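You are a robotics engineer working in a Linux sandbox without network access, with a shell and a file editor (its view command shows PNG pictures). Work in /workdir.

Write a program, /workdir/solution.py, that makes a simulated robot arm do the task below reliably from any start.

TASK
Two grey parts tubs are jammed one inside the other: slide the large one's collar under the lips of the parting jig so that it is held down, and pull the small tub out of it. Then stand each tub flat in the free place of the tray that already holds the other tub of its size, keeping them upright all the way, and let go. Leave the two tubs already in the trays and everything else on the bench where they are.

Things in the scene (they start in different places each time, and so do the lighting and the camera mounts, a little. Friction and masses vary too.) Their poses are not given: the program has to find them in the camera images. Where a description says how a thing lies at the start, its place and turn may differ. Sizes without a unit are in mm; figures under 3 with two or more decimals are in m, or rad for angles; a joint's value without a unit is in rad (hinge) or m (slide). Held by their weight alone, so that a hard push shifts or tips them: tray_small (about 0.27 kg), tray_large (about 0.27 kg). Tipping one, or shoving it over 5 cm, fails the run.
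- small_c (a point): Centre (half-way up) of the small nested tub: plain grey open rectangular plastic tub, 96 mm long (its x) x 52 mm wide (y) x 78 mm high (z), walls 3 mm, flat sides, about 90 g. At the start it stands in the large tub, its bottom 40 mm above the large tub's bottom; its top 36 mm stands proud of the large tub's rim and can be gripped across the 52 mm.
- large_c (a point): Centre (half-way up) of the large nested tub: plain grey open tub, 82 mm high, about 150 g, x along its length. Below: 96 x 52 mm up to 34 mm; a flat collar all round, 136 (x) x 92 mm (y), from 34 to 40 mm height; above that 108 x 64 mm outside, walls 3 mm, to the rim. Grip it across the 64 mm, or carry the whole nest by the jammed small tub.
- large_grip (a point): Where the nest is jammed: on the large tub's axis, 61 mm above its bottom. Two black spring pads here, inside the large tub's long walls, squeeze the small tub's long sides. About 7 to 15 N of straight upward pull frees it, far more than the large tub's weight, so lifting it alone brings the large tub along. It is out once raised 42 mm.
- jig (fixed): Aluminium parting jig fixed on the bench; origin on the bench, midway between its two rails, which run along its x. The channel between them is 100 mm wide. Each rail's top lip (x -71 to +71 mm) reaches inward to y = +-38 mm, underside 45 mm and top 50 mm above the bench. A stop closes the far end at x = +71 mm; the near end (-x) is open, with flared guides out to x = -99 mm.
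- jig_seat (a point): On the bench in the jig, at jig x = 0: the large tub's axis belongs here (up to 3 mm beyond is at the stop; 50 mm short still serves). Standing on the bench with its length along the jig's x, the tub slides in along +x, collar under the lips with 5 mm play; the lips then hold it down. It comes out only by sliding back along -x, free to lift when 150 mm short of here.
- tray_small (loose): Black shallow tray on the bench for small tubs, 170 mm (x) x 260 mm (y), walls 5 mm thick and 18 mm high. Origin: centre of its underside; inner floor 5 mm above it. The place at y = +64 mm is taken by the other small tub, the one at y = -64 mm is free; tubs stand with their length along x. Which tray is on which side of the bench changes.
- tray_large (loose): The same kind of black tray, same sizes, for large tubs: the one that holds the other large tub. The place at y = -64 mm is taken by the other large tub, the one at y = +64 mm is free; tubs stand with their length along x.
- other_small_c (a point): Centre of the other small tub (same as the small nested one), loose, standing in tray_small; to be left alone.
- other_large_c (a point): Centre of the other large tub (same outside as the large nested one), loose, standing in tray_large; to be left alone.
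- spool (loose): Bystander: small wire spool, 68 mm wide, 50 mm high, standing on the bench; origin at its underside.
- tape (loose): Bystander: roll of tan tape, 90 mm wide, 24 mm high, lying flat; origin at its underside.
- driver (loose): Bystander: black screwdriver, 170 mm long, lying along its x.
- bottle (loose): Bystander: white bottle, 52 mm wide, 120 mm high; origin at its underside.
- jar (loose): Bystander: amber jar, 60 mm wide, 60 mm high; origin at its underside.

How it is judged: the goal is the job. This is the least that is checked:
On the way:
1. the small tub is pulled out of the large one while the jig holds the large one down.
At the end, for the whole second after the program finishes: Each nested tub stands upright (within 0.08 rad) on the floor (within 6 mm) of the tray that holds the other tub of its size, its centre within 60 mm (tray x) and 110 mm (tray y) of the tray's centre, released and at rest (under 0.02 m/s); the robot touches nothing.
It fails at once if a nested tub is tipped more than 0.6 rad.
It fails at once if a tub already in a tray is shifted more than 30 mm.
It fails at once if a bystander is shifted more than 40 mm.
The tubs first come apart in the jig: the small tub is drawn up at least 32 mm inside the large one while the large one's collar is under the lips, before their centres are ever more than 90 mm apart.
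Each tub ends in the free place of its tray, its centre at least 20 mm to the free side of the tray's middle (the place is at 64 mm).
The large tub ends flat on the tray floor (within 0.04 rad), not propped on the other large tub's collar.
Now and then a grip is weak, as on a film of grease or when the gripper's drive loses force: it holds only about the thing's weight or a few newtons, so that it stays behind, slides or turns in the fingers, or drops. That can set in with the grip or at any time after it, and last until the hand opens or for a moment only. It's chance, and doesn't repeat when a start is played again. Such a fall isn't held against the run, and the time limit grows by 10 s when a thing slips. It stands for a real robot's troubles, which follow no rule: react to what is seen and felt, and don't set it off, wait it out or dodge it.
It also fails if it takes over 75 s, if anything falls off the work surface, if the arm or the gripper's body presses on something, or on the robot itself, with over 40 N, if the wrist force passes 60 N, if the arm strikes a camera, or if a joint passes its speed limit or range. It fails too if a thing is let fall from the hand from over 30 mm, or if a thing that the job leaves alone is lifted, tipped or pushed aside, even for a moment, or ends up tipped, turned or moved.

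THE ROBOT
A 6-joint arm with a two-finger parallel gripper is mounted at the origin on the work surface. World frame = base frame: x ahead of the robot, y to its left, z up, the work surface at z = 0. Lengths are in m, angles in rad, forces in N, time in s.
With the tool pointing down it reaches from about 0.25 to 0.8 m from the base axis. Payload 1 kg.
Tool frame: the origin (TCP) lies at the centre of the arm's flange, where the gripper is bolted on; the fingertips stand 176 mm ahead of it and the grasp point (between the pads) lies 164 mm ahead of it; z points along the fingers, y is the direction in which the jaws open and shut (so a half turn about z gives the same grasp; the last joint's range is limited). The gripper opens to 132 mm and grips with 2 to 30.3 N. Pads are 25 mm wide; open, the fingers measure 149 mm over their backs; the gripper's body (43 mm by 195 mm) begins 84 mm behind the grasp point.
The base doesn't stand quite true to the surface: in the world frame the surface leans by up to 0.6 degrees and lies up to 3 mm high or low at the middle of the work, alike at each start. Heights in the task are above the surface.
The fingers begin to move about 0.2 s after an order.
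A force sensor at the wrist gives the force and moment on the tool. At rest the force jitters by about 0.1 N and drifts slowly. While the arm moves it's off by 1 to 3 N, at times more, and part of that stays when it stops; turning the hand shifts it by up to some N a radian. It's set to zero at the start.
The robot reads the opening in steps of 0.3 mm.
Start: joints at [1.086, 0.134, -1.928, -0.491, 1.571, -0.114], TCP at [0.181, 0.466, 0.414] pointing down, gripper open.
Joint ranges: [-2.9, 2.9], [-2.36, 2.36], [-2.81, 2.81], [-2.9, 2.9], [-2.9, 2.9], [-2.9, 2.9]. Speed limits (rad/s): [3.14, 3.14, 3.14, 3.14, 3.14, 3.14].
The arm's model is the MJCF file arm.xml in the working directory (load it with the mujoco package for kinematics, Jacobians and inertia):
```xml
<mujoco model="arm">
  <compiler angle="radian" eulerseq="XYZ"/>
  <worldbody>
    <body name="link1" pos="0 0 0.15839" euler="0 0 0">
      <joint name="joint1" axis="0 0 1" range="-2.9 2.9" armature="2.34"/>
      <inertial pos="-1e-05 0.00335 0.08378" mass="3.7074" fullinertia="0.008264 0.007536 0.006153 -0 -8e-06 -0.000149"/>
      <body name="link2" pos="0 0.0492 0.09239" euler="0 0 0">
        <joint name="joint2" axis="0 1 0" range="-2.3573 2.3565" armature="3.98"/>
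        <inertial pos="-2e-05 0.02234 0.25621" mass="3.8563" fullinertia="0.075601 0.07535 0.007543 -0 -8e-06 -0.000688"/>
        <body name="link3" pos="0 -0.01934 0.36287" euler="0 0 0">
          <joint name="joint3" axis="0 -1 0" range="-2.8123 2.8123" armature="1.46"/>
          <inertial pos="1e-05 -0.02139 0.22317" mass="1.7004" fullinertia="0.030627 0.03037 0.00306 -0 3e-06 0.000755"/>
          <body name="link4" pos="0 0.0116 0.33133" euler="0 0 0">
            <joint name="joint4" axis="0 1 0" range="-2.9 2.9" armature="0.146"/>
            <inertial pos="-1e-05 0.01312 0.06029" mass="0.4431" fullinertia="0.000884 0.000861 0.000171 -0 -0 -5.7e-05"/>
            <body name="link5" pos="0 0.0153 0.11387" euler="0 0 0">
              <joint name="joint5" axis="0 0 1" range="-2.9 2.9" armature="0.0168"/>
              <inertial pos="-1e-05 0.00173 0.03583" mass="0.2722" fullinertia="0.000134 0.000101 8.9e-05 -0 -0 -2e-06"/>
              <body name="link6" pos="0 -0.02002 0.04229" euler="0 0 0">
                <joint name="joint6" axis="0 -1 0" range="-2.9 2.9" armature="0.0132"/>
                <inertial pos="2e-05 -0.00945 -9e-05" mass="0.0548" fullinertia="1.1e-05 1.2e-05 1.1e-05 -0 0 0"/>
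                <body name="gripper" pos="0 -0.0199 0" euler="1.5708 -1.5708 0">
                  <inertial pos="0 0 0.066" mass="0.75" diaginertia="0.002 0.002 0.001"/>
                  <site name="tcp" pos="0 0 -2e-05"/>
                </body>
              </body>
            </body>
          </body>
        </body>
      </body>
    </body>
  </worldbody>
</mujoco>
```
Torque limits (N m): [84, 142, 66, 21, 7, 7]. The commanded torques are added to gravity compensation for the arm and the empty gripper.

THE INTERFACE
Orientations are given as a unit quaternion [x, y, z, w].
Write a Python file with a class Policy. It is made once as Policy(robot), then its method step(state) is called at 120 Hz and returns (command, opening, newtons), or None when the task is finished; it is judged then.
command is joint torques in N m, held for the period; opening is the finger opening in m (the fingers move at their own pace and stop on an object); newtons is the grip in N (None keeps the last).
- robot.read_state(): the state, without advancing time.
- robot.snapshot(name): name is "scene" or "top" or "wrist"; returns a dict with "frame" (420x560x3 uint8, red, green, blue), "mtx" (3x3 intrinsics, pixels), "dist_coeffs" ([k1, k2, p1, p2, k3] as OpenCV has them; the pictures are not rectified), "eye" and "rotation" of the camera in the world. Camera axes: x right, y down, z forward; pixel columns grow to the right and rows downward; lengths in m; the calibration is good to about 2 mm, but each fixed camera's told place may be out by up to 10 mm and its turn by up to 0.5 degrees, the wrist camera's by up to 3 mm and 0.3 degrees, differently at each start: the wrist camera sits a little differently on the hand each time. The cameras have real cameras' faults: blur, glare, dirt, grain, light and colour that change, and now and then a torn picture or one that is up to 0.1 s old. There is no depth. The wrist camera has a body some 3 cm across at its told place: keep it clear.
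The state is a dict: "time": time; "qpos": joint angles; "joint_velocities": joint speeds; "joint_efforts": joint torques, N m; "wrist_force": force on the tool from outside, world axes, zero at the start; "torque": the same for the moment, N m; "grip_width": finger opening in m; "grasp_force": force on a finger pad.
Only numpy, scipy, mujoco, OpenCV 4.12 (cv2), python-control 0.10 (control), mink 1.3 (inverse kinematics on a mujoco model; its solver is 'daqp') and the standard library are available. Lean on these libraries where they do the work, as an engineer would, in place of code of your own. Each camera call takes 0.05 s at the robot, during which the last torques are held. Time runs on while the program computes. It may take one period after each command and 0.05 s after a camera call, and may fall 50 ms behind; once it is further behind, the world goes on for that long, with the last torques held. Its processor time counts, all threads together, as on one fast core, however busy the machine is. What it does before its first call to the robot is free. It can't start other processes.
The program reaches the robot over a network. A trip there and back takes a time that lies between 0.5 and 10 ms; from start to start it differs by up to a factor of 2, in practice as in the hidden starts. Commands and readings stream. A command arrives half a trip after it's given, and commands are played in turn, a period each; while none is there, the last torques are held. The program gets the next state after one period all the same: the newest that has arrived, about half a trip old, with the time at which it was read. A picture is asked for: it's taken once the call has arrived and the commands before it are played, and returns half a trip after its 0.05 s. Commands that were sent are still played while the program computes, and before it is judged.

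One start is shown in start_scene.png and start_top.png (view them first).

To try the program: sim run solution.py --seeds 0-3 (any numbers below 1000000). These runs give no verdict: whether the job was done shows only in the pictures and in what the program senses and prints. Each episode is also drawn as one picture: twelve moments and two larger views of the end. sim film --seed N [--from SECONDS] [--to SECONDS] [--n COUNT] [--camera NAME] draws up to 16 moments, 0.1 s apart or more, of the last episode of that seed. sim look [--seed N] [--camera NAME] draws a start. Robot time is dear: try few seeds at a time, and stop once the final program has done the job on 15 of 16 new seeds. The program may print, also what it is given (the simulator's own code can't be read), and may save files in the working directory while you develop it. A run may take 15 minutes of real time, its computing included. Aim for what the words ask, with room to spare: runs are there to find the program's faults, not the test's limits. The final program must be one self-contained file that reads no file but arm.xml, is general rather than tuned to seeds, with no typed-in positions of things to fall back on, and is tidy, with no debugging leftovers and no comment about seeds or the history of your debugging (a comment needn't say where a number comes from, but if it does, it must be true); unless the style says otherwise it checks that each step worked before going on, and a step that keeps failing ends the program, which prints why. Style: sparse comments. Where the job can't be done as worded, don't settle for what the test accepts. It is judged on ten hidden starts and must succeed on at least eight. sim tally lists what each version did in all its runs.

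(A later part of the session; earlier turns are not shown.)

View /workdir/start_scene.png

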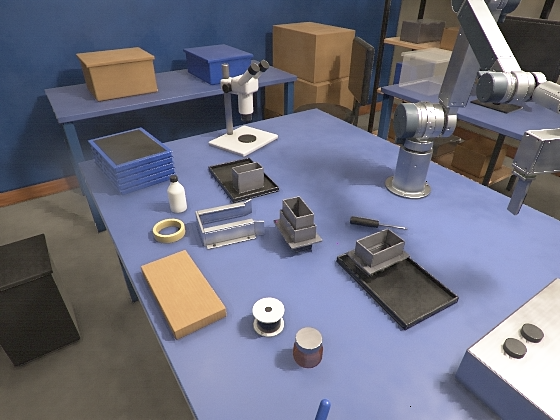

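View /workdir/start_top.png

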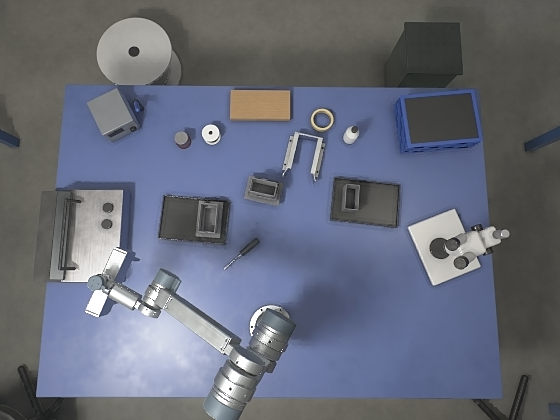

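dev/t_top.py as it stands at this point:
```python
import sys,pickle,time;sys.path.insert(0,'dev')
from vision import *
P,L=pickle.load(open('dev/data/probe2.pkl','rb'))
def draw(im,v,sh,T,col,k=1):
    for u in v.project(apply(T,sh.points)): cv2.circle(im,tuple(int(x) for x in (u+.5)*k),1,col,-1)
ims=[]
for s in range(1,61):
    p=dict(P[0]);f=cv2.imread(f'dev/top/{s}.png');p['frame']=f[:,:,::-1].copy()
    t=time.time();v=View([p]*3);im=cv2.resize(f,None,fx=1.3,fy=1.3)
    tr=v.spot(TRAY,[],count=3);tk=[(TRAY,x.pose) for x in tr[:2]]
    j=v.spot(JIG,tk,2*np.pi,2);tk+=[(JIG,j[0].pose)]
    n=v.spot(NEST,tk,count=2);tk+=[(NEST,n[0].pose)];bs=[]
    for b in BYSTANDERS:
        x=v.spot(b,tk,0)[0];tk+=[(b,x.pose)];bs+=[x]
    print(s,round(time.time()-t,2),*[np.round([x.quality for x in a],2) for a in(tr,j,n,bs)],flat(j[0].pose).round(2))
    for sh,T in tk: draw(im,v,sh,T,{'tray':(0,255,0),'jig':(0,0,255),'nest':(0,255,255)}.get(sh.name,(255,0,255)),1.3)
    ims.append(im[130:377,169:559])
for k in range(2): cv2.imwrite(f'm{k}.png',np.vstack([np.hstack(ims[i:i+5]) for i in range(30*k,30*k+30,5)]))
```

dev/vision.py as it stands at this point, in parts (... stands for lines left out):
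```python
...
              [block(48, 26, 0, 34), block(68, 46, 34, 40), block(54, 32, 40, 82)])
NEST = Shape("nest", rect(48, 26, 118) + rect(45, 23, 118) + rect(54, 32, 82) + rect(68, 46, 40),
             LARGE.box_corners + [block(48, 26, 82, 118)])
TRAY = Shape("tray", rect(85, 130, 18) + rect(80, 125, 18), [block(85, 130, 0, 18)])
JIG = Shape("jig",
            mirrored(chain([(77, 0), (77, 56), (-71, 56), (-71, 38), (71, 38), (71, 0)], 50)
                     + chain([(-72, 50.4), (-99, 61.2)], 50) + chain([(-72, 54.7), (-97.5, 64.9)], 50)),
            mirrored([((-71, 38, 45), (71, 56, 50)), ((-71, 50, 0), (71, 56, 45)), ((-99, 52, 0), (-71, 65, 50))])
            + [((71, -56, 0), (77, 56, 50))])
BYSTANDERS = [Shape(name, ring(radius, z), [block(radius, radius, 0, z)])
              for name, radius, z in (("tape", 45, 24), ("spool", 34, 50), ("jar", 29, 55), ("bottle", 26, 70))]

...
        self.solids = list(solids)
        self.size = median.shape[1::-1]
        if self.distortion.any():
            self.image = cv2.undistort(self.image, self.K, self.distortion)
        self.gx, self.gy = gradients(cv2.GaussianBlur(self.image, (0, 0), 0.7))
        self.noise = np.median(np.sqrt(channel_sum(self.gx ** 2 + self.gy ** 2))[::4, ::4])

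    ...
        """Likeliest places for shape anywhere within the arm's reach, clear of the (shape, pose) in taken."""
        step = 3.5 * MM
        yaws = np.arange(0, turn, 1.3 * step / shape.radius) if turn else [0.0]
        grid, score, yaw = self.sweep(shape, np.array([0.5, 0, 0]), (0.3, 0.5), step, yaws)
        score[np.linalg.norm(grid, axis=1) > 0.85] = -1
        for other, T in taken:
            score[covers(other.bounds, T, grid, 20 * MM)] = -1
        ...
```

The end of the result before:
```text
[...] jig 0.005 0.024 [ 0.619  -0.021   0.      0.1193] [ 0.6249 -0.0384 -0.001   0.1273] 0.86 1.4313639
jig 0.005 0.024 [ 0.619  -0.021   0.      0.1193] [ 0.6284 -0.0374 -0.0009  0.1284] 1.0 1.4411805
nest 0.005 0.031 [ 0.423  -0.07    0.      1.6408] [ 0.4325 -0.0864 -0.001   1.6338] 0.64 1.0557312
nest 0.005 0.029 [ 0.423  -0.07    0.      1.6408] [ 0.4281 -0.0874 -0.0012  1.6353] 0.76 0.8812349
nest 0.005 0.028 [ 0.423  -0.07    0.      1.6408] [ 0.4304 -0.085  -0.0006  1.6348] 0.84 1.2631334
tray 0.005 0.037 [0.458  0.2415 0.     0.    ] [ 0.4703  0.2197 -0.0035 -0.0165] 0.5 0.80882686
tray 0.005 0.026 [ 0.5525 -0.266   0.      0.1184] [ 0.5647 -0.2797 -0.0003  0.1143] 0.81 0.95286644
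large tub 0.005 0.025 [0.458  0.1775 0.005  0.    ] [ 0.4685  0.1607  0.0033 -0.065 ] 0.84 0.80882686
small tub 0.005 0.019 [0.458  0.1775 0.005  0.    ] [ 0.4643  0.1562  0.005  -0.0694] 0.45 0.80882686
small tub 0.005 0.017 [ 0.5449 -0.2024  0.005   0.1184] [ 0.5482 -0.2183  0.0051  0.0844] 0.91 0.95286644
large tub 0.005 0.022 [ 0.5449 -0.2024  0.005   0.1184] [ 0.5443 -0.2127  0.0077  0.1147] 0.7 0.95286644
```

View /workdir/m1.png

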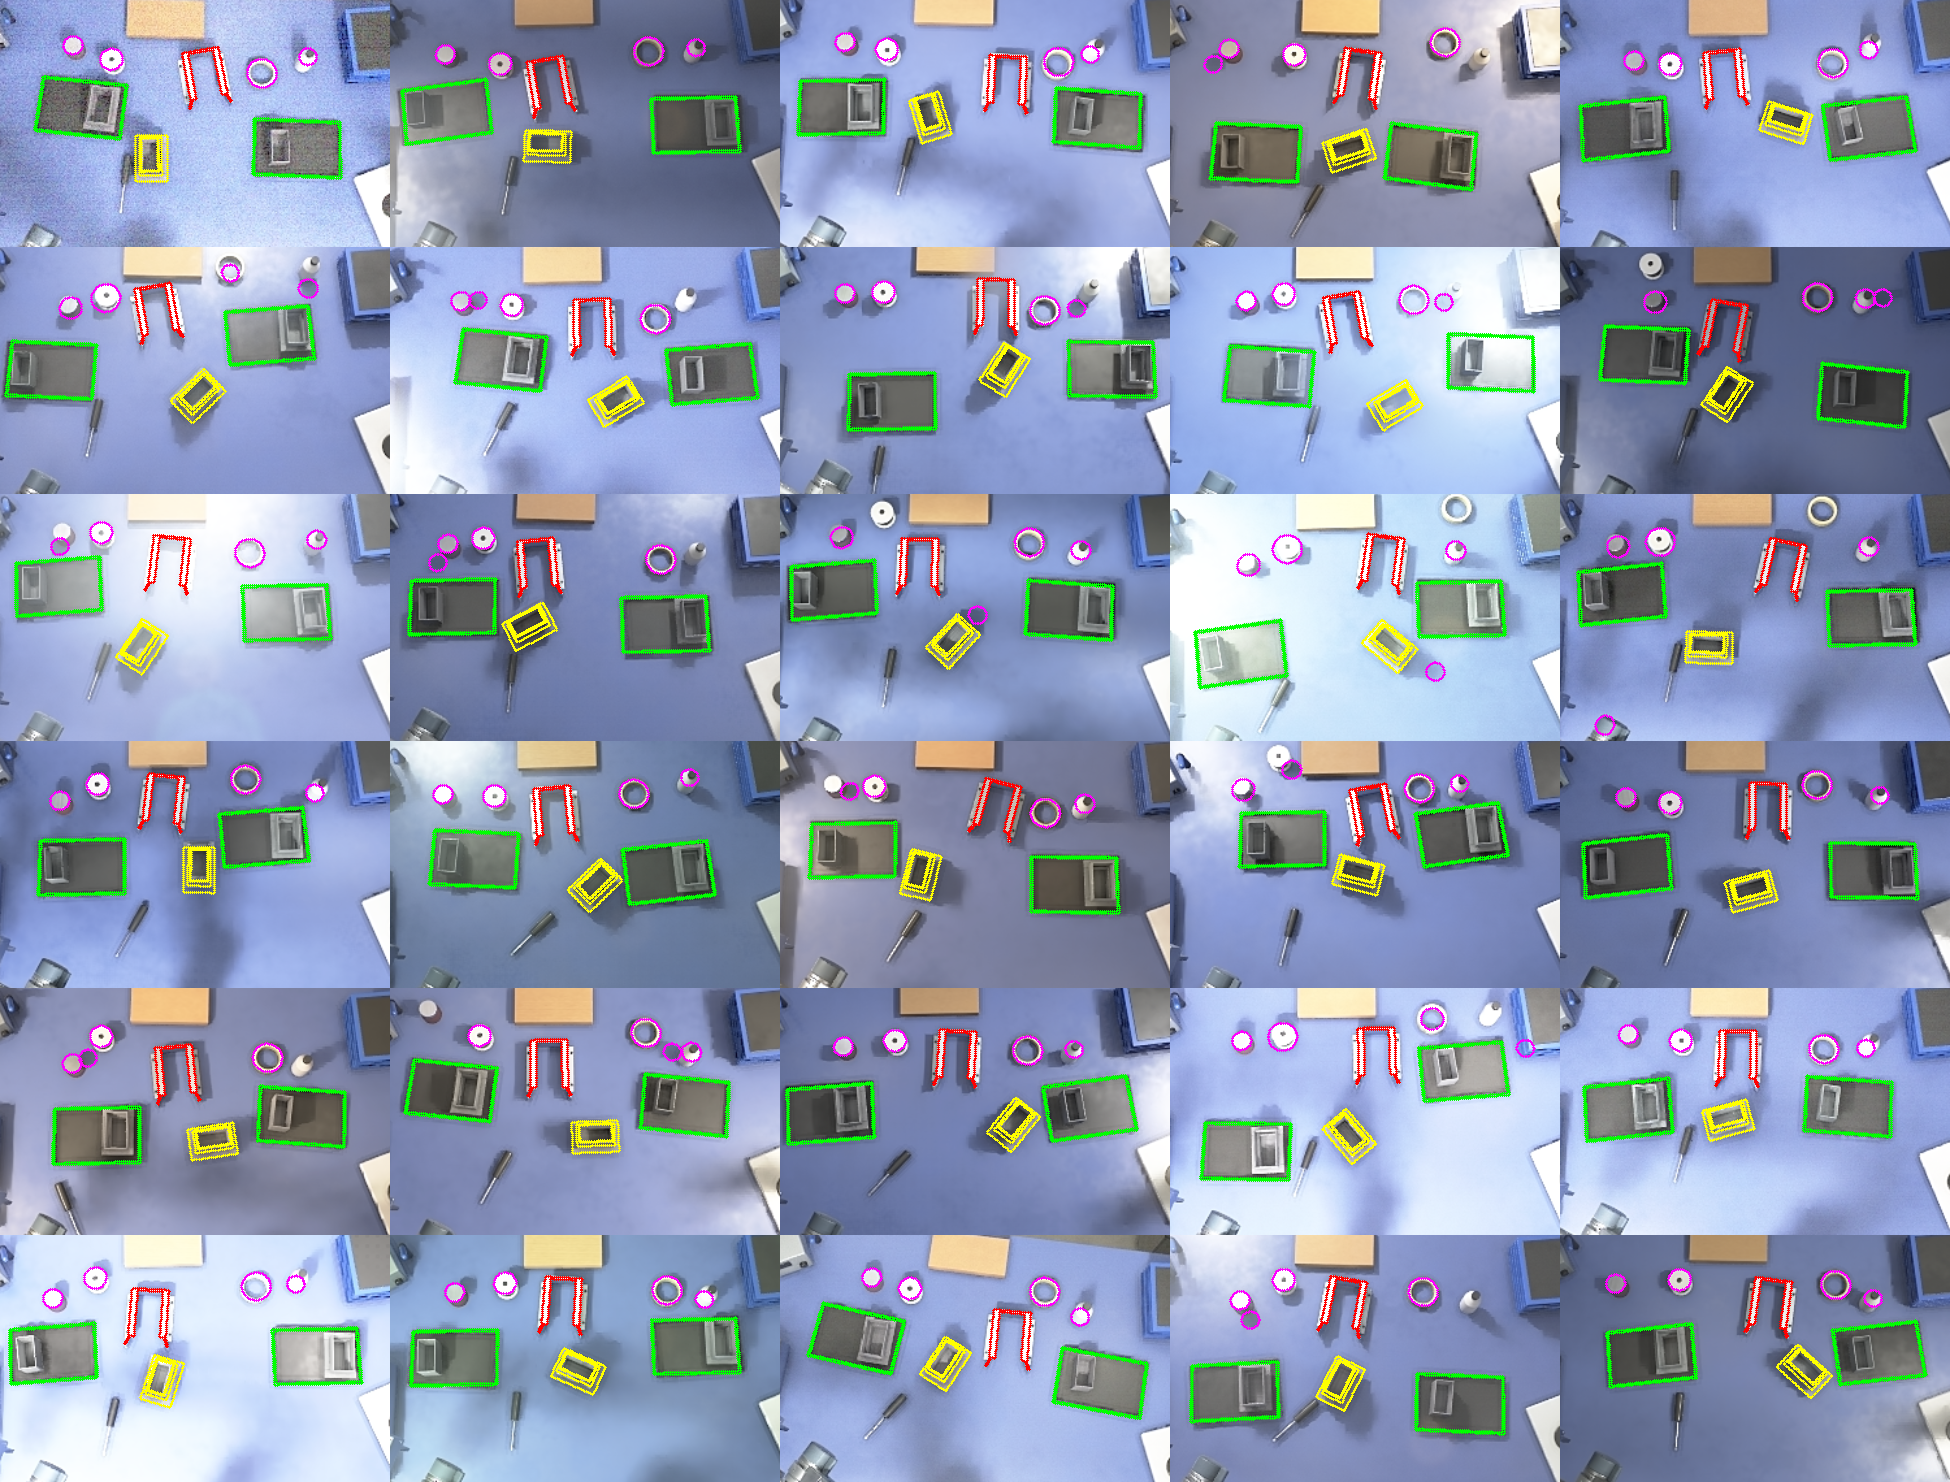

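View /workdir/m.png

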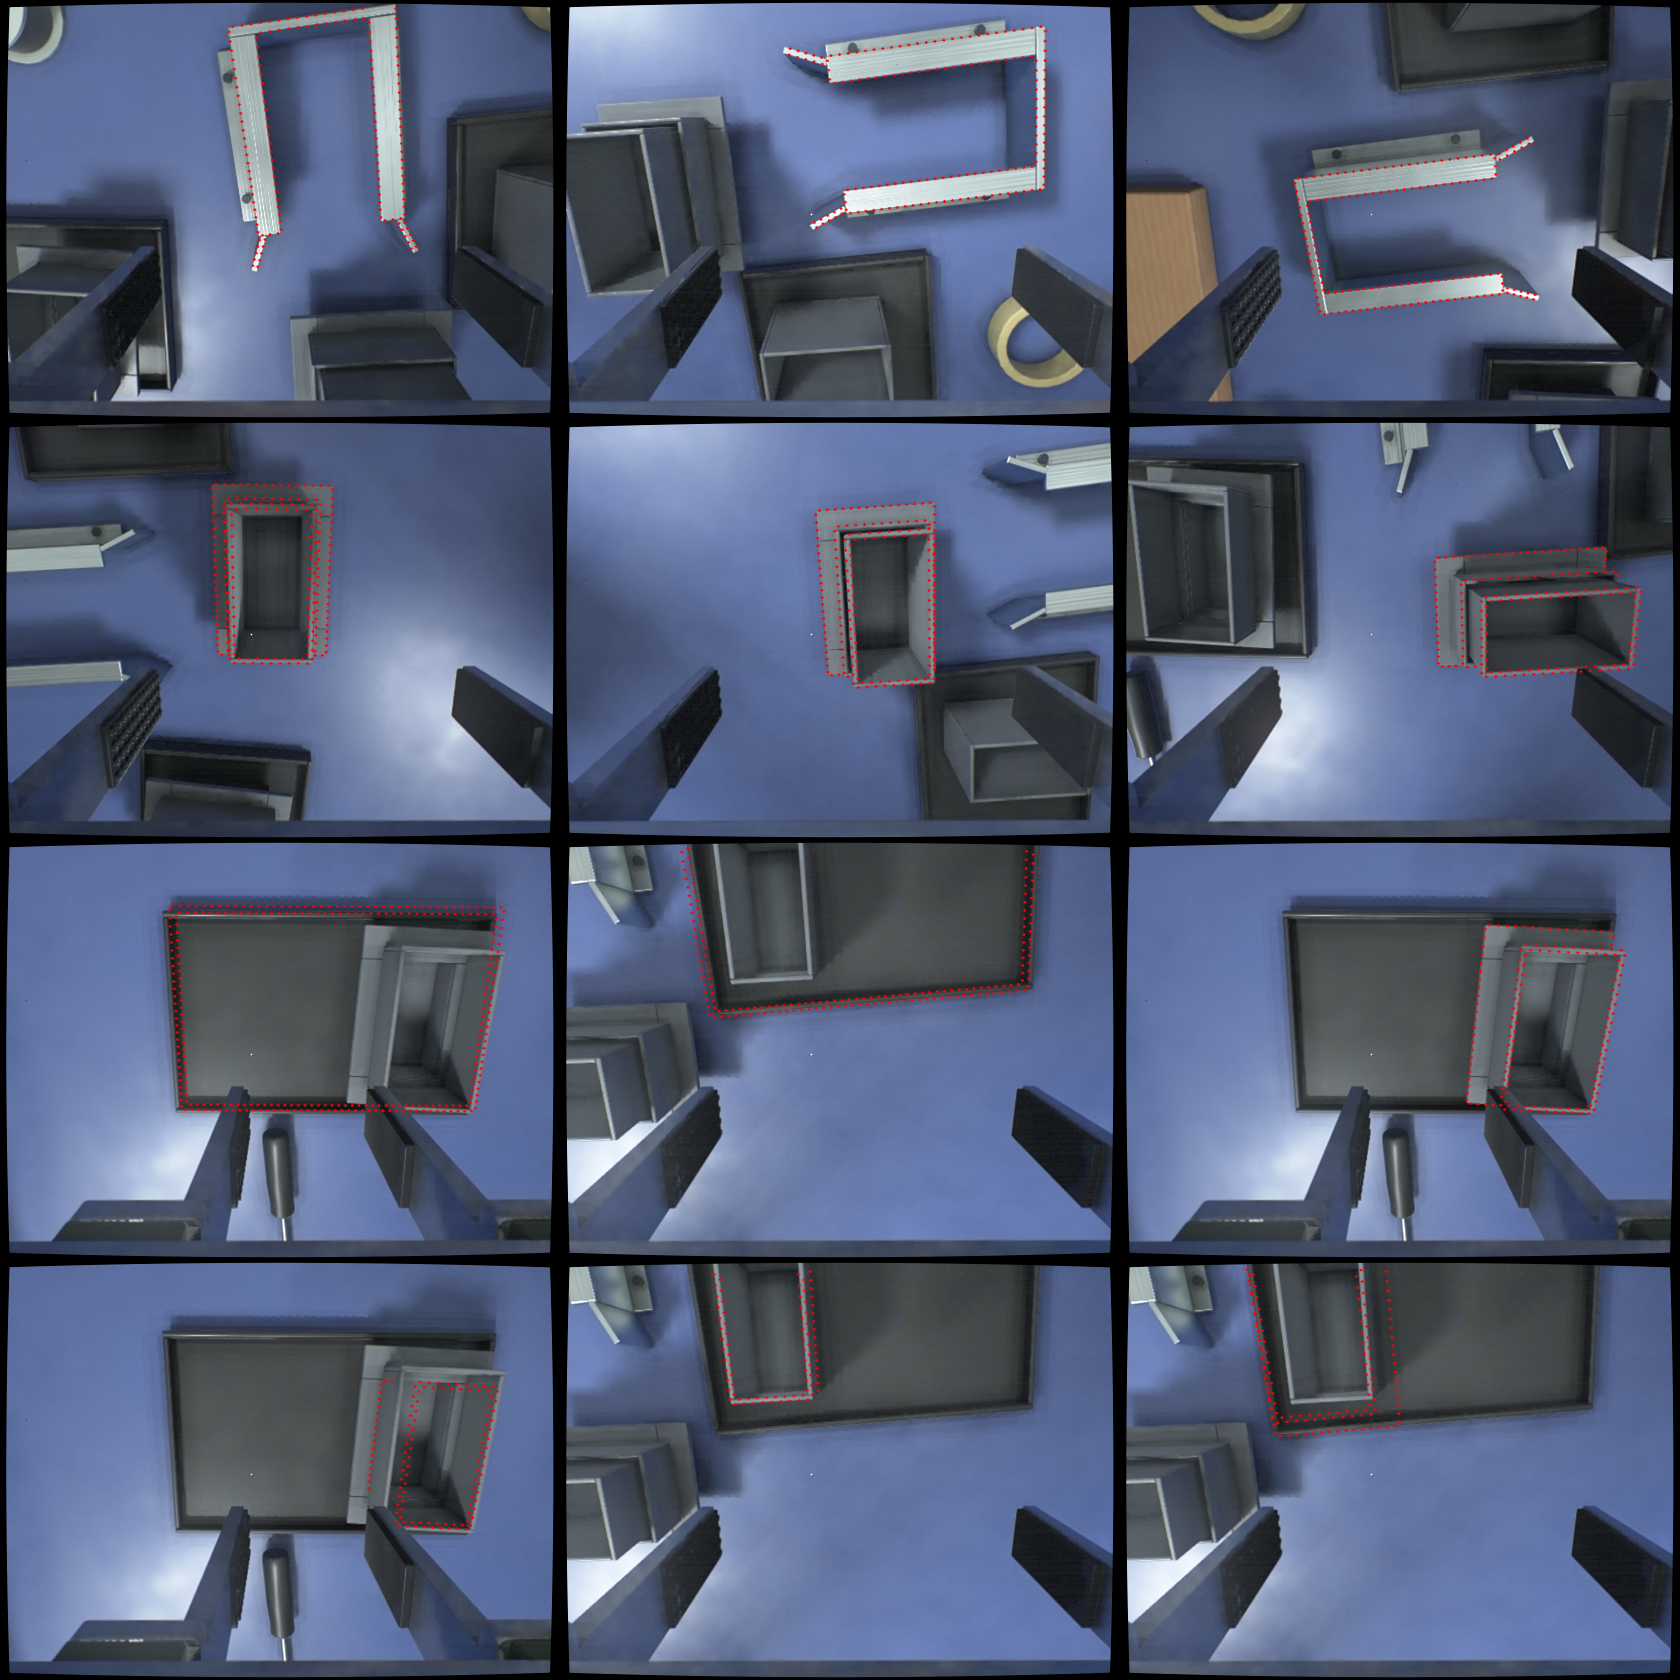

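```bash
cd /workdir; python - <<'E'
s=open('dev/vision.py').read()
s=s.replace("rect(85, 130, 18) + rect(80, 125, 18)","rect(85, 130, 18)")
s=s.replace('''            self.image = cv2.undistort(self.image, self.K, self.distortion)
''','''            maps = cv2.initUndistortRectifyMap(self.K, self.distortion, None, self.K, self.size, cv2.CV_32FC1)
            self.image = cv2.remap(self.image, *maps, cv2.INTER_LINEAR, borderMode=cv2.BORDER_REPLICATE)
''')
a=s.index("BYSTANDERS =");b=s.index("\n\n# ----",a)
s=s[:a]+'''BYSTANDERS = [Shape("tape", ring(45, 24), [block(45, 45, 0, 24)]),
              Shape("spool", ring(34, 50), [block(34, 34, 0, 50)]),
              Shape("jar", ring(29, 60), [block(30, 30, 0, 60)]),
              Shape("bottle", ring(26, 30) + ring(26, 80) + ring(12, 120), [block(26, 26, 0, 30)])]
'''+s[b:]
s=s.replace("np.array([0.5, 0, 0]), (0.3, 0.5)","np.array([0.55, 0, 0]), (0.32, 0.5)").replace("axis=1) > 0.85","axis=1) > 0.9")
open('dev/vision.py','w').write(s)
E
cat > dev/task.py <<'E'


# --------------------------------------------------------------------- arm

GRASP_POINT = 0.164
FULL_OPENING = 0.132
GRIP_FORCE = 30.0
COULOMB = np.array([3.5, 6.5, 2.9, 0.72, 0.27, 0.27])
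VISCOUS = np.array([3.5, 5.0, 2.2, 0.3, 0.24, 0.24])
WRIST_BOOST = np.diag([0, 0, 0, 0.08, 0.02, 0.015])
TORQUE_LIMIT = np.array([84, 142, 66, 21, 7, 7])
BANDWIDTH = 28.0
DOWN = np.diag([1.0, -1.0, -1.0, 1.0])


class Setback(Exception):
    """A step did not work and may be tried again."""


class Failure(Exception):
    """The job cannot go on."""


class Arm:
    """Keeps the hand pointing down; its place is x, y, z of the grasp point and the hand's yaw."""

    def __init__(self):
        self.model = mujoco.MjModel.from_xml_path("arm.xml")
        self.model.opt.gravity[:] = 0
        self.data = mujoco.MjData(self.model)
        self.goal = mink.Configuration(self.model)
        self.task = mink.FrameTask("tcp", "site", position_cost=1.0, orientation_cost=0.3)
        self.limits = [mink.ConfigurationLimit(self.model)]
        self.state = self.place = self.force = None
        self.stride = np.zeros(4)
        self.velocity = np.zeros(6)
        self.integral = np.zeros(6)
        self.opening = FULL_OPENING
        self.held_width = None

    def sense(self, state):
        self.state = state
        if self.place is None:
            self.force = np.array(state["wrist_force"], float)
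            self.place = flat(self.hand())
            self.goal.update(np.array(state["qpos"], float))
            self.solve(self.place)
        self.force = self.force + 0.3 * (state["wrist_force"] - self.force)

    def hand(self):
        """Measured pose of the grasp point, with z up."""
        self.data.qpos[:] = self.state["qpos"]
        mujoco.mj_kinematics(self.model, self.data)
        T = pose(*self.data.site("tcp").xpos)
        T[:3, :3] = self.data.site("tcp").xmat.reshape(3, 3)
        return T @ pose(z=GRASP_POINT) @ DOWN

    def solids(self):
        """The fingers and the gripper's body, which hide things from the wrist camera."""
        y = self.state["grip_width"] / 2 / MM
        boxes = mirrored([((-14, y, -13), (14, y + 12, 90)), ((-23, y - 3, 65), (23, y + 50, 90))])
        return self.hand(), np.sort(boxes + [block(24, 98, 80, 130)], axis=1) * MM

    def solve(self, place):
        self.task.set_target(mink.SE3.from_matrix(pose(*place) @ pose(z=GRASP_POINT) @ DOWN))
        velocity = mink.solve_ik(self.goal, [self.task], DT, "daqp", damping=1e-7, limits=self.limits)
        self.goal.integrate_inplace(velocity, DT)
        return velocity

    def command(self, place):
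        """Computed torque with friction feed-forward toward the next place on the path."""
        self.stride, self.place = place - self.place, np.array(place)
        error = self.goal.q - self.state["qpos"]
        velocity = self.solve(place)
        acceleration = np.clip((velocity - self.velocity) / DT, -12, 12)
        self.velocity = velocity
        self.data.qpos[:], self.data.qvel[:] = self.state["qpos"], velocity
        mujoco.mj_forward(self.model, self.data)
        inertia = np.zeros((6, 6))
        mujoco.mj_fullM(self.model, self.data, inertia)
        gain = (inertia + WRIST_BOOST) * BANDWIDTH
        self.integral = np.clip(self.integral + 4 * BANDWIDTH * DT * gain @ error, -2 * COULOMB, 2 * COULOMB)
        feedback = gain @ (BANDWIDTH * error + 1.5 * (velocity - self.state["joint_velocities"])) + self.integral
        friction = COULOMB * np.tanh((velocity + 0.02 * acceleration + 8 * error) / 0.008) + VISCOUS * velocity
        torque = inertia @ acceleration + self.data.qfrc_bias + feedback + friction
        return np.clip(torque, -TORQUE_LIMIT, TORQUE_LIMIT), self.opening, GRIP_FORCE

    def wait(self, seconds):
        for _ in range(round(seconds / DT)):
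            yield self.command(self.place)

    def relax(self):
        """Leave the arm to its joint friction, so that it stays put while pictures are taken and worked on."""
        yield from self.wait(0.15)
        self.integral[:] = 0
        yield np.zeros(6), self.opening, GRIP_FORCE

    def halt(self):
        stride = self.stride
        ticks = int(max(np.linalg.norm(stride[:3]) / 2.0, abs(stride[3]) / 10) / DT ** 2)
        for left in np.linspace(1, 0, ticks + 2)[1:]:
            yield self.command(self.place + left * stride)

    def holding(self):
        return self.held_width is not None and abs(self.state["grip_width"] - self.held_width) < 5 * MM

    def move(self, places, speed, limit=20.0, axis=None, watch=True):
        """Follow a rounded polyline. Stops and returns False if the force changes by limit (along axis)."""
        places = np.vstack([self.place, places])
        legs = np.diff(places, axis=0)
        times = np.maximum(np.linalg.norm(legs[:, :3], axis=1) / speed, np.abs(legs[:, 3]) / 1.5)
        times = np.r_[0, np.cumsum(times + 1e-6)]
        ramp = round(np.clip(max(np.max(speed) / 1.4, np.abs(legs[:, 3]).sum() / 3), 0.08, 0.4) / DT)
        clock = np.arange(-(ramp // 2) - 5, times[-1] / DT + ramp // 2 + 7) * DT
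        path = np.column_stack([np.interp(clock, times, column) for column in places.T])
        for width in (ramp, 10):
            path = ndimage.uniform_filter1d(path, width, axis=0, mode="nearest")
        unloaded = self.force
        for place in path:
            yield self.command(place)
            push = self.force - unloaded
            if watch and self.held_width and not self.holding():
                yield from self.halt()
                raise Setback("the tub slipped out of the fingers")
            if (np.linalg.norm(push) if axis is None else push @ axis) > limit or np.linalg.norm(push) > 35:
                yield from self.halt()
                return False
        return True

    def go(self, places, speed, limit=20.0):
        if not (yield from self.move(places, speed, limit)):
            raise Setback("the way is blocked")

    def at_height(self, z):
        return np.r_[self.place[:2], z, self.place[3]]

    def set_fingers(self, opening):
        """Order an opening and wait until the fingers have reached it or stopped."""
        self.opening = opening
        widths = []
        while len(widths) < 2.5 / DT:
            yield self.command(self.place)
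            widths.append(self.state["grip_width"])
            stopped = len(widths) > 0.4 / DT and np.ptp(widths[-14:]) < 0.5 * MM
            if stopped or abs(widths[-1] - opening) < 2 * MM:
                break


# -------------------------------------------------------------------- task

UP = np.array([0.0, 0.0, 1.0])
LOOK_HEIGHT = 0.19
LOOK_OFFSET = pose(-0.045, -0.015)
CARRY_HEIGHT = 0.04
TRAY_FLOOR = 5 * MM
PLACE_Y = 64 * MM
NEST_RISE = 40 * MM
JIG_ENTRY = -150 * MM
JIG_SEAT = -3 * MM
HOVER = 1.5 * MM
GRIP_WIDTH = {NEST: 52 * MM, SMALL: 52 * MM, LARGE: 64 * MM}
GRIP_HEIGHT = {NEST: 102 * MM, SMALL: 62 * MM, LARGE: 70 * MM}
GOOD_FIT = 0.5
TRIES = 4


def outline(box):
    """Points round the underside of a box."""
    (x0, y0, z), (x1, y1, _) = box
    corners = np.array([(x0, y0, z), (x1, y0, z), (x1, y1, z), (x0, y1, z), (x0, y0, z)])
    return np.vstack([np.linspace(a, b, 7, endpoint=False) for a, b in zip(corners, corners[1:])])


class Policy:
    def __init__(self, robot):
        self.arm = Arm()
        self.robot = robot
        self.jig = None
        self.places = {}  # the free place for each size of tub
        self.tubs = {}  # where the tubs to be moved were last known to be
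        self.fixtures = []  # (shape, pose) of the jig, the trays and the tubs already in them
        self.bystanders = []
        self.top_offset = np.eye(4)
        self.held = None
        self.in_hand = np.eye(4)
        self.program = self.run()

    def step(self, state):
        self.arm.sense(state)
        return next(self.program, None)

    def run(self):
        try:
            yield from self.persist("survey", self.survey)
            yield from self.persist("seating the nest", self.seat_nest)
            self.tubs[LARGE] = self.tubs.pop(NEST)
            self.tubs[SMALL] = self.tubs[LARGE] @ pose(z=NEST_RISE)
            if self.held:
                self.held, self.in_hand = SMALL, self.in_hand @ pose(z=NEST_RISE)
            yield from self.persist("delivering the small tub", lambda: self.deliver(SMALL))
            yield from self.persist("delivering the large tub", lambda: self.deliver(LARGE))
            self.say("both tubs stand in their trays")
        except Failure as failure:
            self.say(f"giving up: {failure}")
        yield from self.arm.wait(0.1)

    def say(self, text):
        print(f"{self.arm.state['time']:5.1f} s  {text}")

    def persist(self, name, step):
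        for _ in range(TRIES):
            try:
                return (yield from step())
            except Setback as setback:
                self.say(f"{name}: {setback}")
            yield from self.recover()
        raise Failure(f"{name} failed {TRIES} times")

    def recover(self):
        """Put down whatever is still held and rise clear."""
        arm = self.arm
        if self.held:
            if arm.holding():
                yield from arm.wait(0.1)
                floor = arm.at_height(-self.in_hand[2, 3] - 5 * MM)
                yield from arm.move(floor, 0.04, limit=4.0, axis=UP, watch=False)
            yield from self.release()
        yield from arm.move(arm.at_height(max(arm.place[2], LOOK_HEIGHT)), 0.15)

    # Seeing

    def picture(self, camera, hidden_by=()):
        yield from self.arm.relax()
        solids = [(T, shape.boxes) for shape, T in hidden_by]
        if camera == "wrist":
            solids.append(self.arm.solids())
        return View([self.robot.snapshot(camera) for _ in range(3)], solids)

    def look_at(self, T, hidden_by=()):
        arm = self.arm
        place = flat(T @ LOOK_OFFSET)
        place[2] = LOOK_HEIGHT + max(0, T[2, 3] - NEST_RISE)
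        arm.opening = FULL_OPENING
        rise = [arm.at_height(place[2])] if arm.place[2] < LOOK_HEIGHT - 0.02 else []
        yield from arm.go(rise + [place], 0.5)
        return (yield from self.picture("wrist", hidden_by))

    def confirm(self, shape, candidates):
        """Visit the top camera's candidates until the wrist camera agrees with one."""
        for candidate in candidates:
            guess = self.top_offset @ candidate.pose
            guess = guess if shape is JIG else outward(guess)
            view = yield from self.look_at(outward(guess))
            fit = view.locate(shape, guess, 40 * MM, 0.12)
            if fit.quality >= GOOD_FIT:
                self.top_offset = pose(*(fit.pose - candidate.pose)[:2, 3])
                return pose(*flat(fit.pose)), view
        raise Setback(f"cannot find the {shape.name}")

    def park(self):
        """Take the arm out of the top camera's way."""
        arm = self.arm
        side = np.copysign(1, arm.place[1])
        yield from arm.go([arm.at_height(0.25), [0.18, 0.46 * side, 0.25, 1.2 * side]], 0.5)

    def survey(self):
        if self.arm.place[0] > 0.25:
            yield from self.park()
        top = yield from self.picture("top")
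        trays = top.spot(TRAY, [], count=2)
        taken = [(TRAY, tray.pose) for tray in trays]
        jigs = top.spot(JIG, taken, 2 * np.pi, count=2)
        taken.append((JIG, jigs[0].pose))
        nests = top.spot(NEST, taken, count=3)
        taken.append((NEST, nests[0].pose))
        for shape in BYSTANDERS:
            taken.append((shape, top.spot(shape, taken, turn=0)[0].pose))

        trays.sort(key=lambda tray: np.linalg.norm(tray.pose[:2, 3] - self.arm.place[:2]))
        options = []
        for tray in trays:
            T, view = yield from self.confirm(TRAY, [tray])
            options.append((T, {shape: self.occupant(view, T, shape) for shape in (SMALL, LARGE)}))
        sizes = max([(SMALL, LARGE), (LARGE, SMALL)],
                    key=lambda order: sum(fits[shape].quality for shape, (_, fits) in zip(order, options)))
        self.fixtures = []
        for shape, (T, fits) in zip(sizes, options):
            if fits[shape].quality < GOOD_FIT:
                raise Setback(f"cannot make out the other {shape.name}")
            side = np.sign(relative(T, fits[shape].pose)[1, 3])
            self.places[shape] = T @ pose(0, -side * PLACE_Y, TRAY_FLOOR)
            self.fixtures += [(TRAY, T), (shape, fits[shape].pose)]
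        self.jig, _ = yield from self.confirm(JIG, jigs)
        self.fixtures.append((JIG, self.jig))
        self.bystanders = [self.top_offset @ T for shape, T in taken if shape in BYSTANDERS]
        self.tubs[NEST], _ = yield from self.confirm(NEST, nests)

    @staticmethod
    def occupant(view, tray, shape):
        fits = [view.locate(shape, tray @ pose(0, y, TRAY_FLOOR), 14 * MM, 0.12) for y in (-PLACE_Y, PLACE_Y)]
        return max(fits, key=lambda fit: fit.quality)

    def others(self, shape):
        return self.fixtures + [(other, T) for other, T in self.tubs.items() if other is not shape]

    def find(self, shape):
        """Look for a tub where it was last known to be, and failing that over the whole bench."""
        guess = self.tubs[shape]
        for searched in (False, True):
            guess = facing(guess, yaw_of(outward(self.jig)))
            view = yield from self.look_at(guess, self.others(shape))
            x, y, z, yaw = flat(guess)
            fit = view.locate(shape, guess, 15 * MM, 0.15)
            if fit.quality < 0.7:
                levels = [self.jig[2, 3] + TRAY_FLOOR / 2]
                if shape is SMALL and np.linalg.norm(self.tubs[LARGE][:2, 3] - (x, y)) < 0.05:
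                    levels += list(self.tubs[LARGE][2, 3] + np.arange(NEST_RISE, 85 * MM, 7 * MM))
                fits = [view.locate(shape, pose(x, y, level, yaw), 70 * MM, 0.2 if level > 0.02 else np.pi / 2)
                        for level in levels]
                fit = max(fits + [fit], key=lambda fit: fit.quality)
            twin = any(other is not TRAY and other is not JIG and covers(other.bounds, T, fit.pose[:3, 3], 0)
                       for other, T in self.fixtures)
            if fit.quality >= GOOD_FIT and not twin:
                self.tubs[shape] = facing(pose(*flat(fit.pose)), yaw_of(outward(self.jig)))
                return self.tubs[shape]
            if not searched:
                yield from self.park()
                top = yield from self.picture("top")
                back = np.linalg.inv(self.top_offset)
                taken = [(other, back @ T) for other, T in self.others(shape) if other in (SMALL, LARGE)]
                guess = self.top_offset @ top.spot(shape, taken)[0].pose
        raise Setback(f"cannot find the {shape.name} standing upright")

    def check_hold(self):
        """Measure how the tub sits in the hand; returns its pose."""
        view = yield from self.picture("wrist", [(JIG, self.jig)])
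        hand = self.arm.hand()
        fits = []
        for sag in np.arange(0, 30, 5) * MM:
            fits.append(view.locate(self.held, hand @ pose(z=-sag) @ self.in_hand, 12 * MM, 0.03, tilt=0.05))
            if fits[-1].quality > 0.7:
                break
        fit = max(fits, key=lambda fit: fit.quality)
        if fit.quality < GOOD_FIT or not self.arm.holding():
            raise Setback("the tub is not where it was gripped")
        self.in_hand = relative(hand, fit.pose)
        return fit.pose

    # Handling

    def hand_for(self, T):
        """Where the hand goes to put the held tub at T."""
        place = flat(facing(T, self.arm.place[3]) @ np.linalg.inv(pose(*flat(self.in_hand))))
        return place

    def pick(self, shape, T):
        arm = self.arm
        arm.opening = GRIP_WIDTH[shape] + 30 * MM
        grasp = flat(T @ pose(z=GRIP_HEIGHT[shape]))
        yield from arm.go([np.r_[grasp[:2], arm.place[2], grasp[3]], grasp + (0, 0, 0.045, 0)], 0.25)
        yield from arm.set_fingers(arm.opening)
        yield from arm.go(grasp, 0.12, limit=8.0)
        self.held, self.in_hand = shape, pose(z=-GRIP_HEIGHT[shape])
        yield from arm.set_fingers(0.0)
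        arm.held_width = GRIP_WIDTH[shape]
        if not arm.holding():
            raise Setback(f"the fingers missed the {shape.name}")

    def release(self):
        arm, shape = self.arm, self.held
        x, y, z, yaw = flat(pose(*arm.place) @ self.in_hand)
        self.tubs[shape] = pose(x, y, min(z, self.tubs[shape][2, 3]), yaw)
        self.held = arm.held_width = None
        yield from arm.set_fingers(GRIP_WIDTH[shape] + 24 * MM)

    def clear_heights(self, route):
        """How high the held tub's bottom must be at each hand place on a route."""
        points = np.vstack([outline(box) for box in self.held.boxes])
        swept = np.array([apply(pose(x, y, 0, yaw), points) for x, y, _, yaw in route])
        obstacles = [(box, T) for shape, T in self.others(self.held) for box in shape.boxes]
        # The round bystanders are hard to tell apart from above, so each counts as tall as the bottle.
        obstacles += [(np.array(block(40, 40, 0, 120)) * MM, T) for T in self.bystanders]
        need = np.full(len(route), CARRY_HEIGHT)
        for box, T in obstacles:
            lift = covers(box, T, swept, 18 * MM) * (T[2, 3] + box[1, 2] + 14 * MM - points[:, 2])
            need = np.maximum(need, lift.max(axis=1))
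        return need

    def carry(self, T):
        """Bring the tub above T as low as is safe, going round tall things on the near side where that is short."""
        arm = self.arm
        yield from arm.relax()
        start, end = arm.place, self.hand_for(T)
        plans = []
        for detour in (0, 0.08, 0.14, 0.2):
            aside = -detour * np.array([np.cos(end[3]), np.sin(end[3]), 0, 0])
            corners = [start, 0.75 * start + 0.25 * end + aside, 0.15 * start + 0.85 * end + aside, end]
            route = np.vstack([np.linspace(a, b, 13)[1:] for a, b in zip(corners, corners[1:])])
            route = np.vstack([start, route])
            if detour and np.linalg.norm(route[:, :2], axis=1).min() < 0.28:
                continue
            legs = np.linalg.norm(np.diff(route, axis=0) * (1, 1, 0, 0.08), axis=1)
            need = self.clear_heights(route)
            distance = np.r_[0, np.cumsum(legs)]
            heights = np.max(need - np.abs(distance[:, None] - distance), axis=1)
            route[:, 2] = heights - self.in_hand[2, 3]
            plans.append((legs @ (1 + 40 * (need[1:] - CARRY_HEIGHT)), route))
        route = min(plans, key=lambda plan: plan[0])[1]
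        yield from arm.go(route, np.r_[0.15, np.full(len(route) - 1, 0.25)], limit=15.0)

    def set_down(self, T):
        """Lower the tub at T until it is felt to touch."""
        arm = self.arm
        place = self.hand_for(T)
        above = np.r_[place[:2], arm.place[2], place[3]]
        if not (yield from arm.move([above, place + (0, 0, 8 * MM, 0)], 0.1, limit=6.0, axis=UP)):
            raise Setback("the tub met something on the way down")
        yield from arm.wait(0.1)
        if (yield from arm.move(place - (0, 0, 8 * MM, 0), 0.02, limit=2.0, axis=UP)):
            raise Setback("the tub was not felt to touch down")

    def in_jig(self, T, behind):
        x, y, z, yaw = flat(relative(self.jig, T))
        return behind < x < 15 * MM and abs(y) < 15 * MM and abs(z) < 10 * MM and abs(np.sin(yaw)) < 0.3

    def slide(self, x):
        """Slide the tub, just off the bench, along the jig's channel to x."""
        arm = self.arm
        here = pose(*arm.place) @ self.in_hand
        along = relative(self.jig, here)[0, 3]
        places = [self.hand_for(self.jig @ pose(to)) for to in (along, x)]
        for place in places:
            place[2] = arm.place[2] + HOVER
        yield from arm.go(places[0], 0.03, limit=10.0)
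        if not (yield from arm.move(places[1], 0.1, limit=8.0)):
            raise Setback("the tub caught in the jig")

    def seat_nest(self):
        T = yield from self.find(NEST)
        yield from self.pick(NEST, T)
        if not self.in_jig(T, JIG_ENTRY + 10 * MM):
            entry = self.jig @ pose(JIG_ENTRY)
            yield from self.carry(entry)
            yield from self.check_hold()
            yield from self.set_down(entry)
        T = yield from self.check_hold()
        if T[2, 2] < np.cos(0.04):
            raise Setback("the nest has turned in the fingers")
        yield from self.slide(JIG_SEAT)
        T = yield from self.check_hold()
        if not self.in_jig(T, -25 * MM):
            raise Setback("the nest is not seated")
        self.tubs[NEST] = pose(*T[:2, 3], self.jig[2, 3], yaw_of(T))

    def pull_out(self):
        """Draw the small tub straight up until it is seen to be clear of the large one."""
        arm = self.arm
        rim = self.tubs[LARGE][2, 3] + LARGE.bounds[1, 2]
        for _ in range(2):
            yield from arm.go(arm.at_height(rim + 16 * MM - self.in_hand[2, 3]), 0.06, limit=30.0)
            T = yield from self.check_hold()
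            if T[2, 3] > rim + 10 * MM:
                return
        raise Setback("the small tub slides in the fingers")

    def delivered(self, shape, T):
        x, y, z, yaw = flat(relative(self.places[shape], T))
        return abs(x) < 15 * MM and abs(y) < 12 * MM and abs(z) < 6 * MM and abs(np.sin(yaw)) < 0.15

    def deliver(self, shape):
        if not self.held:
            T = yield from self.find(shape)
            if self.delivered(shape, T):
                return
            yield from self.pick(shape, T)
        T = self.tubs[shape]
        if shape is SMALL and covers(LARGE.bounds, self.tubs[LARGE], T[:3, 3], 0):
            yield from self.pull_out()
        elif shape is LARGE and self.in_jig(T, JIG_ENTRY + 5 * MM):
            yield from self.check_hold()
            yield from self.slide(JIG_ENTRY)
            yield from self.check_hold()
        yield from self.carry(self.places[shape])
        yield from self.check_hold()
        yield from self.set_down(self.places[shape])
        yield from self.release()
        self.tubs[shape][2, 3] = self.places[shape][2, 3]
        if not self.delivered(shape, (yield from self.find(shape))):
            raise Setback(f"the {shape.name} is not standing in its place")
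E
cat > dev/hook.py <<'E'


import pickle as _pk, os as _os
np.set_printoptions(precision=4, suppress=True, linewidth=160)
_LOG=[];_VIEWS=[];_P=[None]
_loc=View.locate
def _locate(self,shape,guess,*a,**k):
    f=_loc(self,shape,guess,*a,**k); self.rec['fits'].append((shape.name,guess,a,k,f.pose,f.quality)); return f
View.locate=_locate
_vi=View.__init__
def _init(self,shots,solids=()):
    _vi(self,shots,solids); self.rec=dict(t=_P[0].arm.state['time'],shots=shots,solids=solids,fits=[],hand=_P[0].arm.hand()); _VIEWS.append(self.rec)
View.__init__=_init
_Base=Policy
_EV=[]
def _wrap(n):
    f=getattr(_Base,n)
    def g(self,*a,**k):
        _EV.append((self.arm.state['time'],n)); r=yield from f(self,*a,**k); return r
    setattr(_Base,n,g)
for _n in 'pick carry set_down slide pull_out release find check_hold recover'.split(): _wrap(_n)
class Policy(_Base):
    def step(self,st):
        _P[0]=self
        r=super().step(st); a=self.arm
        _LOG.append(np.r_[st['time'],a.place,flat(a.hand()),st['wrist_force'],st['torque'],st['grip_width'],st['grasp_force'],a.opening])
        if r is None or (st['time']>74 and not hasattr(self,'sv')):
            self.sv=1
            n=len(_os.listdir('dev/runs')); _pk.dump((np.array(_LOG),_VIEWS,_EV),open(f'dev/runs/{n}_{_os.getpid()}.pkl','wb')); print('saved',f'{n}_{_os.getpid()}')
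        return r
E
cat > dev/an.py <<'E'
import sys,pickle,glob;sys.path.insert(0,'.')
from solution import *
import matplotlib.pyplot as plt
np.set_printoptions(precision=1,suppress=True,linewidth=160)
L,V,EV=pickle.load(open(glob.glob(f'dev/runs/{sys.argv[1]}*.pkl')[0],'rb'))
t0,t1=(float(sys.argv[2]),float(sys.argv[3])) if len(sys.argv)>2 else (0,999)
S={s.name:s for s in(SMALL,LARGE,NEST,TRAY,JIG)};ims=[]
for r in V:
    if not r['fits'] or not t0<=r['t']<=t1: continue
    v=View(r['shots'],r['solids']);im=np.clip((v.image/16)**2-8,0,255).astype('u1')[:,:,::-1].copy()
    best={}
    for f in r['fits']:
        if f[0] not in best or f[5]>best[f[0]][5]: best[f[0]]=f
    for n,g,a,k,T,q in best.values():
        print(f"{r['t']:5.1f} {n:10} q={q:.2f} n={len(r['fits'])}",flat(T)*1e3,'hand',flat(relative(r['hand'],T))*1e3,'tilt',T[2,:2]*1e3)
        for u in v.project(apply(T,S[n].points[v.visible(S[n],T)])): cv2.circle(im,tuple(int(x*16) for x in u),14,(0,255,0) if n=='large tub' else (0,0,255),-1,cv2.LINE_AA,4)
    cv2.putText(im,f"{r['t']:.1f}",(5,25),0,.8,(0,255,255),2);ims.append(im)
while len(ims)%4: ims.append(np.zeros((420,560,3),'u1'))
if ims: cv2.imwrite('m0.png',cv2.resize(np.vstack([np.hstack(ims[i:i+4]) for i in range(0,len(ims),4)]),None,fx=.85,fy=.85,interpolation=cv2.INTER_AREA))
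L=L[(L[:,0]>=t0)&(L[:,0]<=t1)];t=L[:,0];f,a=plt.subplots(5,1,figsize=(20,12),sharex=True)
a[0].plot(t,L[:,5:8]);a[1].plot(t,(L[:,5:8]-np.roll(L[:,1:4],1,0))*1e3);a[1].set_ylim(-3,3);a[2].plot(t,L[:,9:12]);a[3].plot(t,L[:,12:15]);a[4].plot(t,L[:,15]*1e3,t,L[:,16],t,L[:,17]*1e3)
for x in a:x.grid()
for te,n in EV:
    if t0<=te<=t1: a[0].text(te,.2,n,rotation=90);[x.axvline(te,c='k',lw=.3) for x in a]
plt.tight_layout();plt.savefig('m.png',dpi=90)
E
mkdir -p dev/runs; cat dev/vision.py dev/task.py > solution.py; cat solution.py dev/hook.py > dev/run.py; python dev/t_top.py >/dev/null; time sim run dev/run.py --seeds 1
```

View /workdir/m1.png

```text
seed 1: ran (37.83 s, 1.29 s of it while the program computed)
  peaks (forces smoothed over 0.04 s; joint_speed as a share of its limit): {'wrist_N': 6.96, 'joint_speed': 0.5}
  printed:
     36.3 s  both tubs stand in their trays
    saved 0_7037
seed 1 drawn, picture: /workdir/pics/film_3_1.png
1 run

real	0m31.536s
user	0m0.022s
sys	0m0.010s
```

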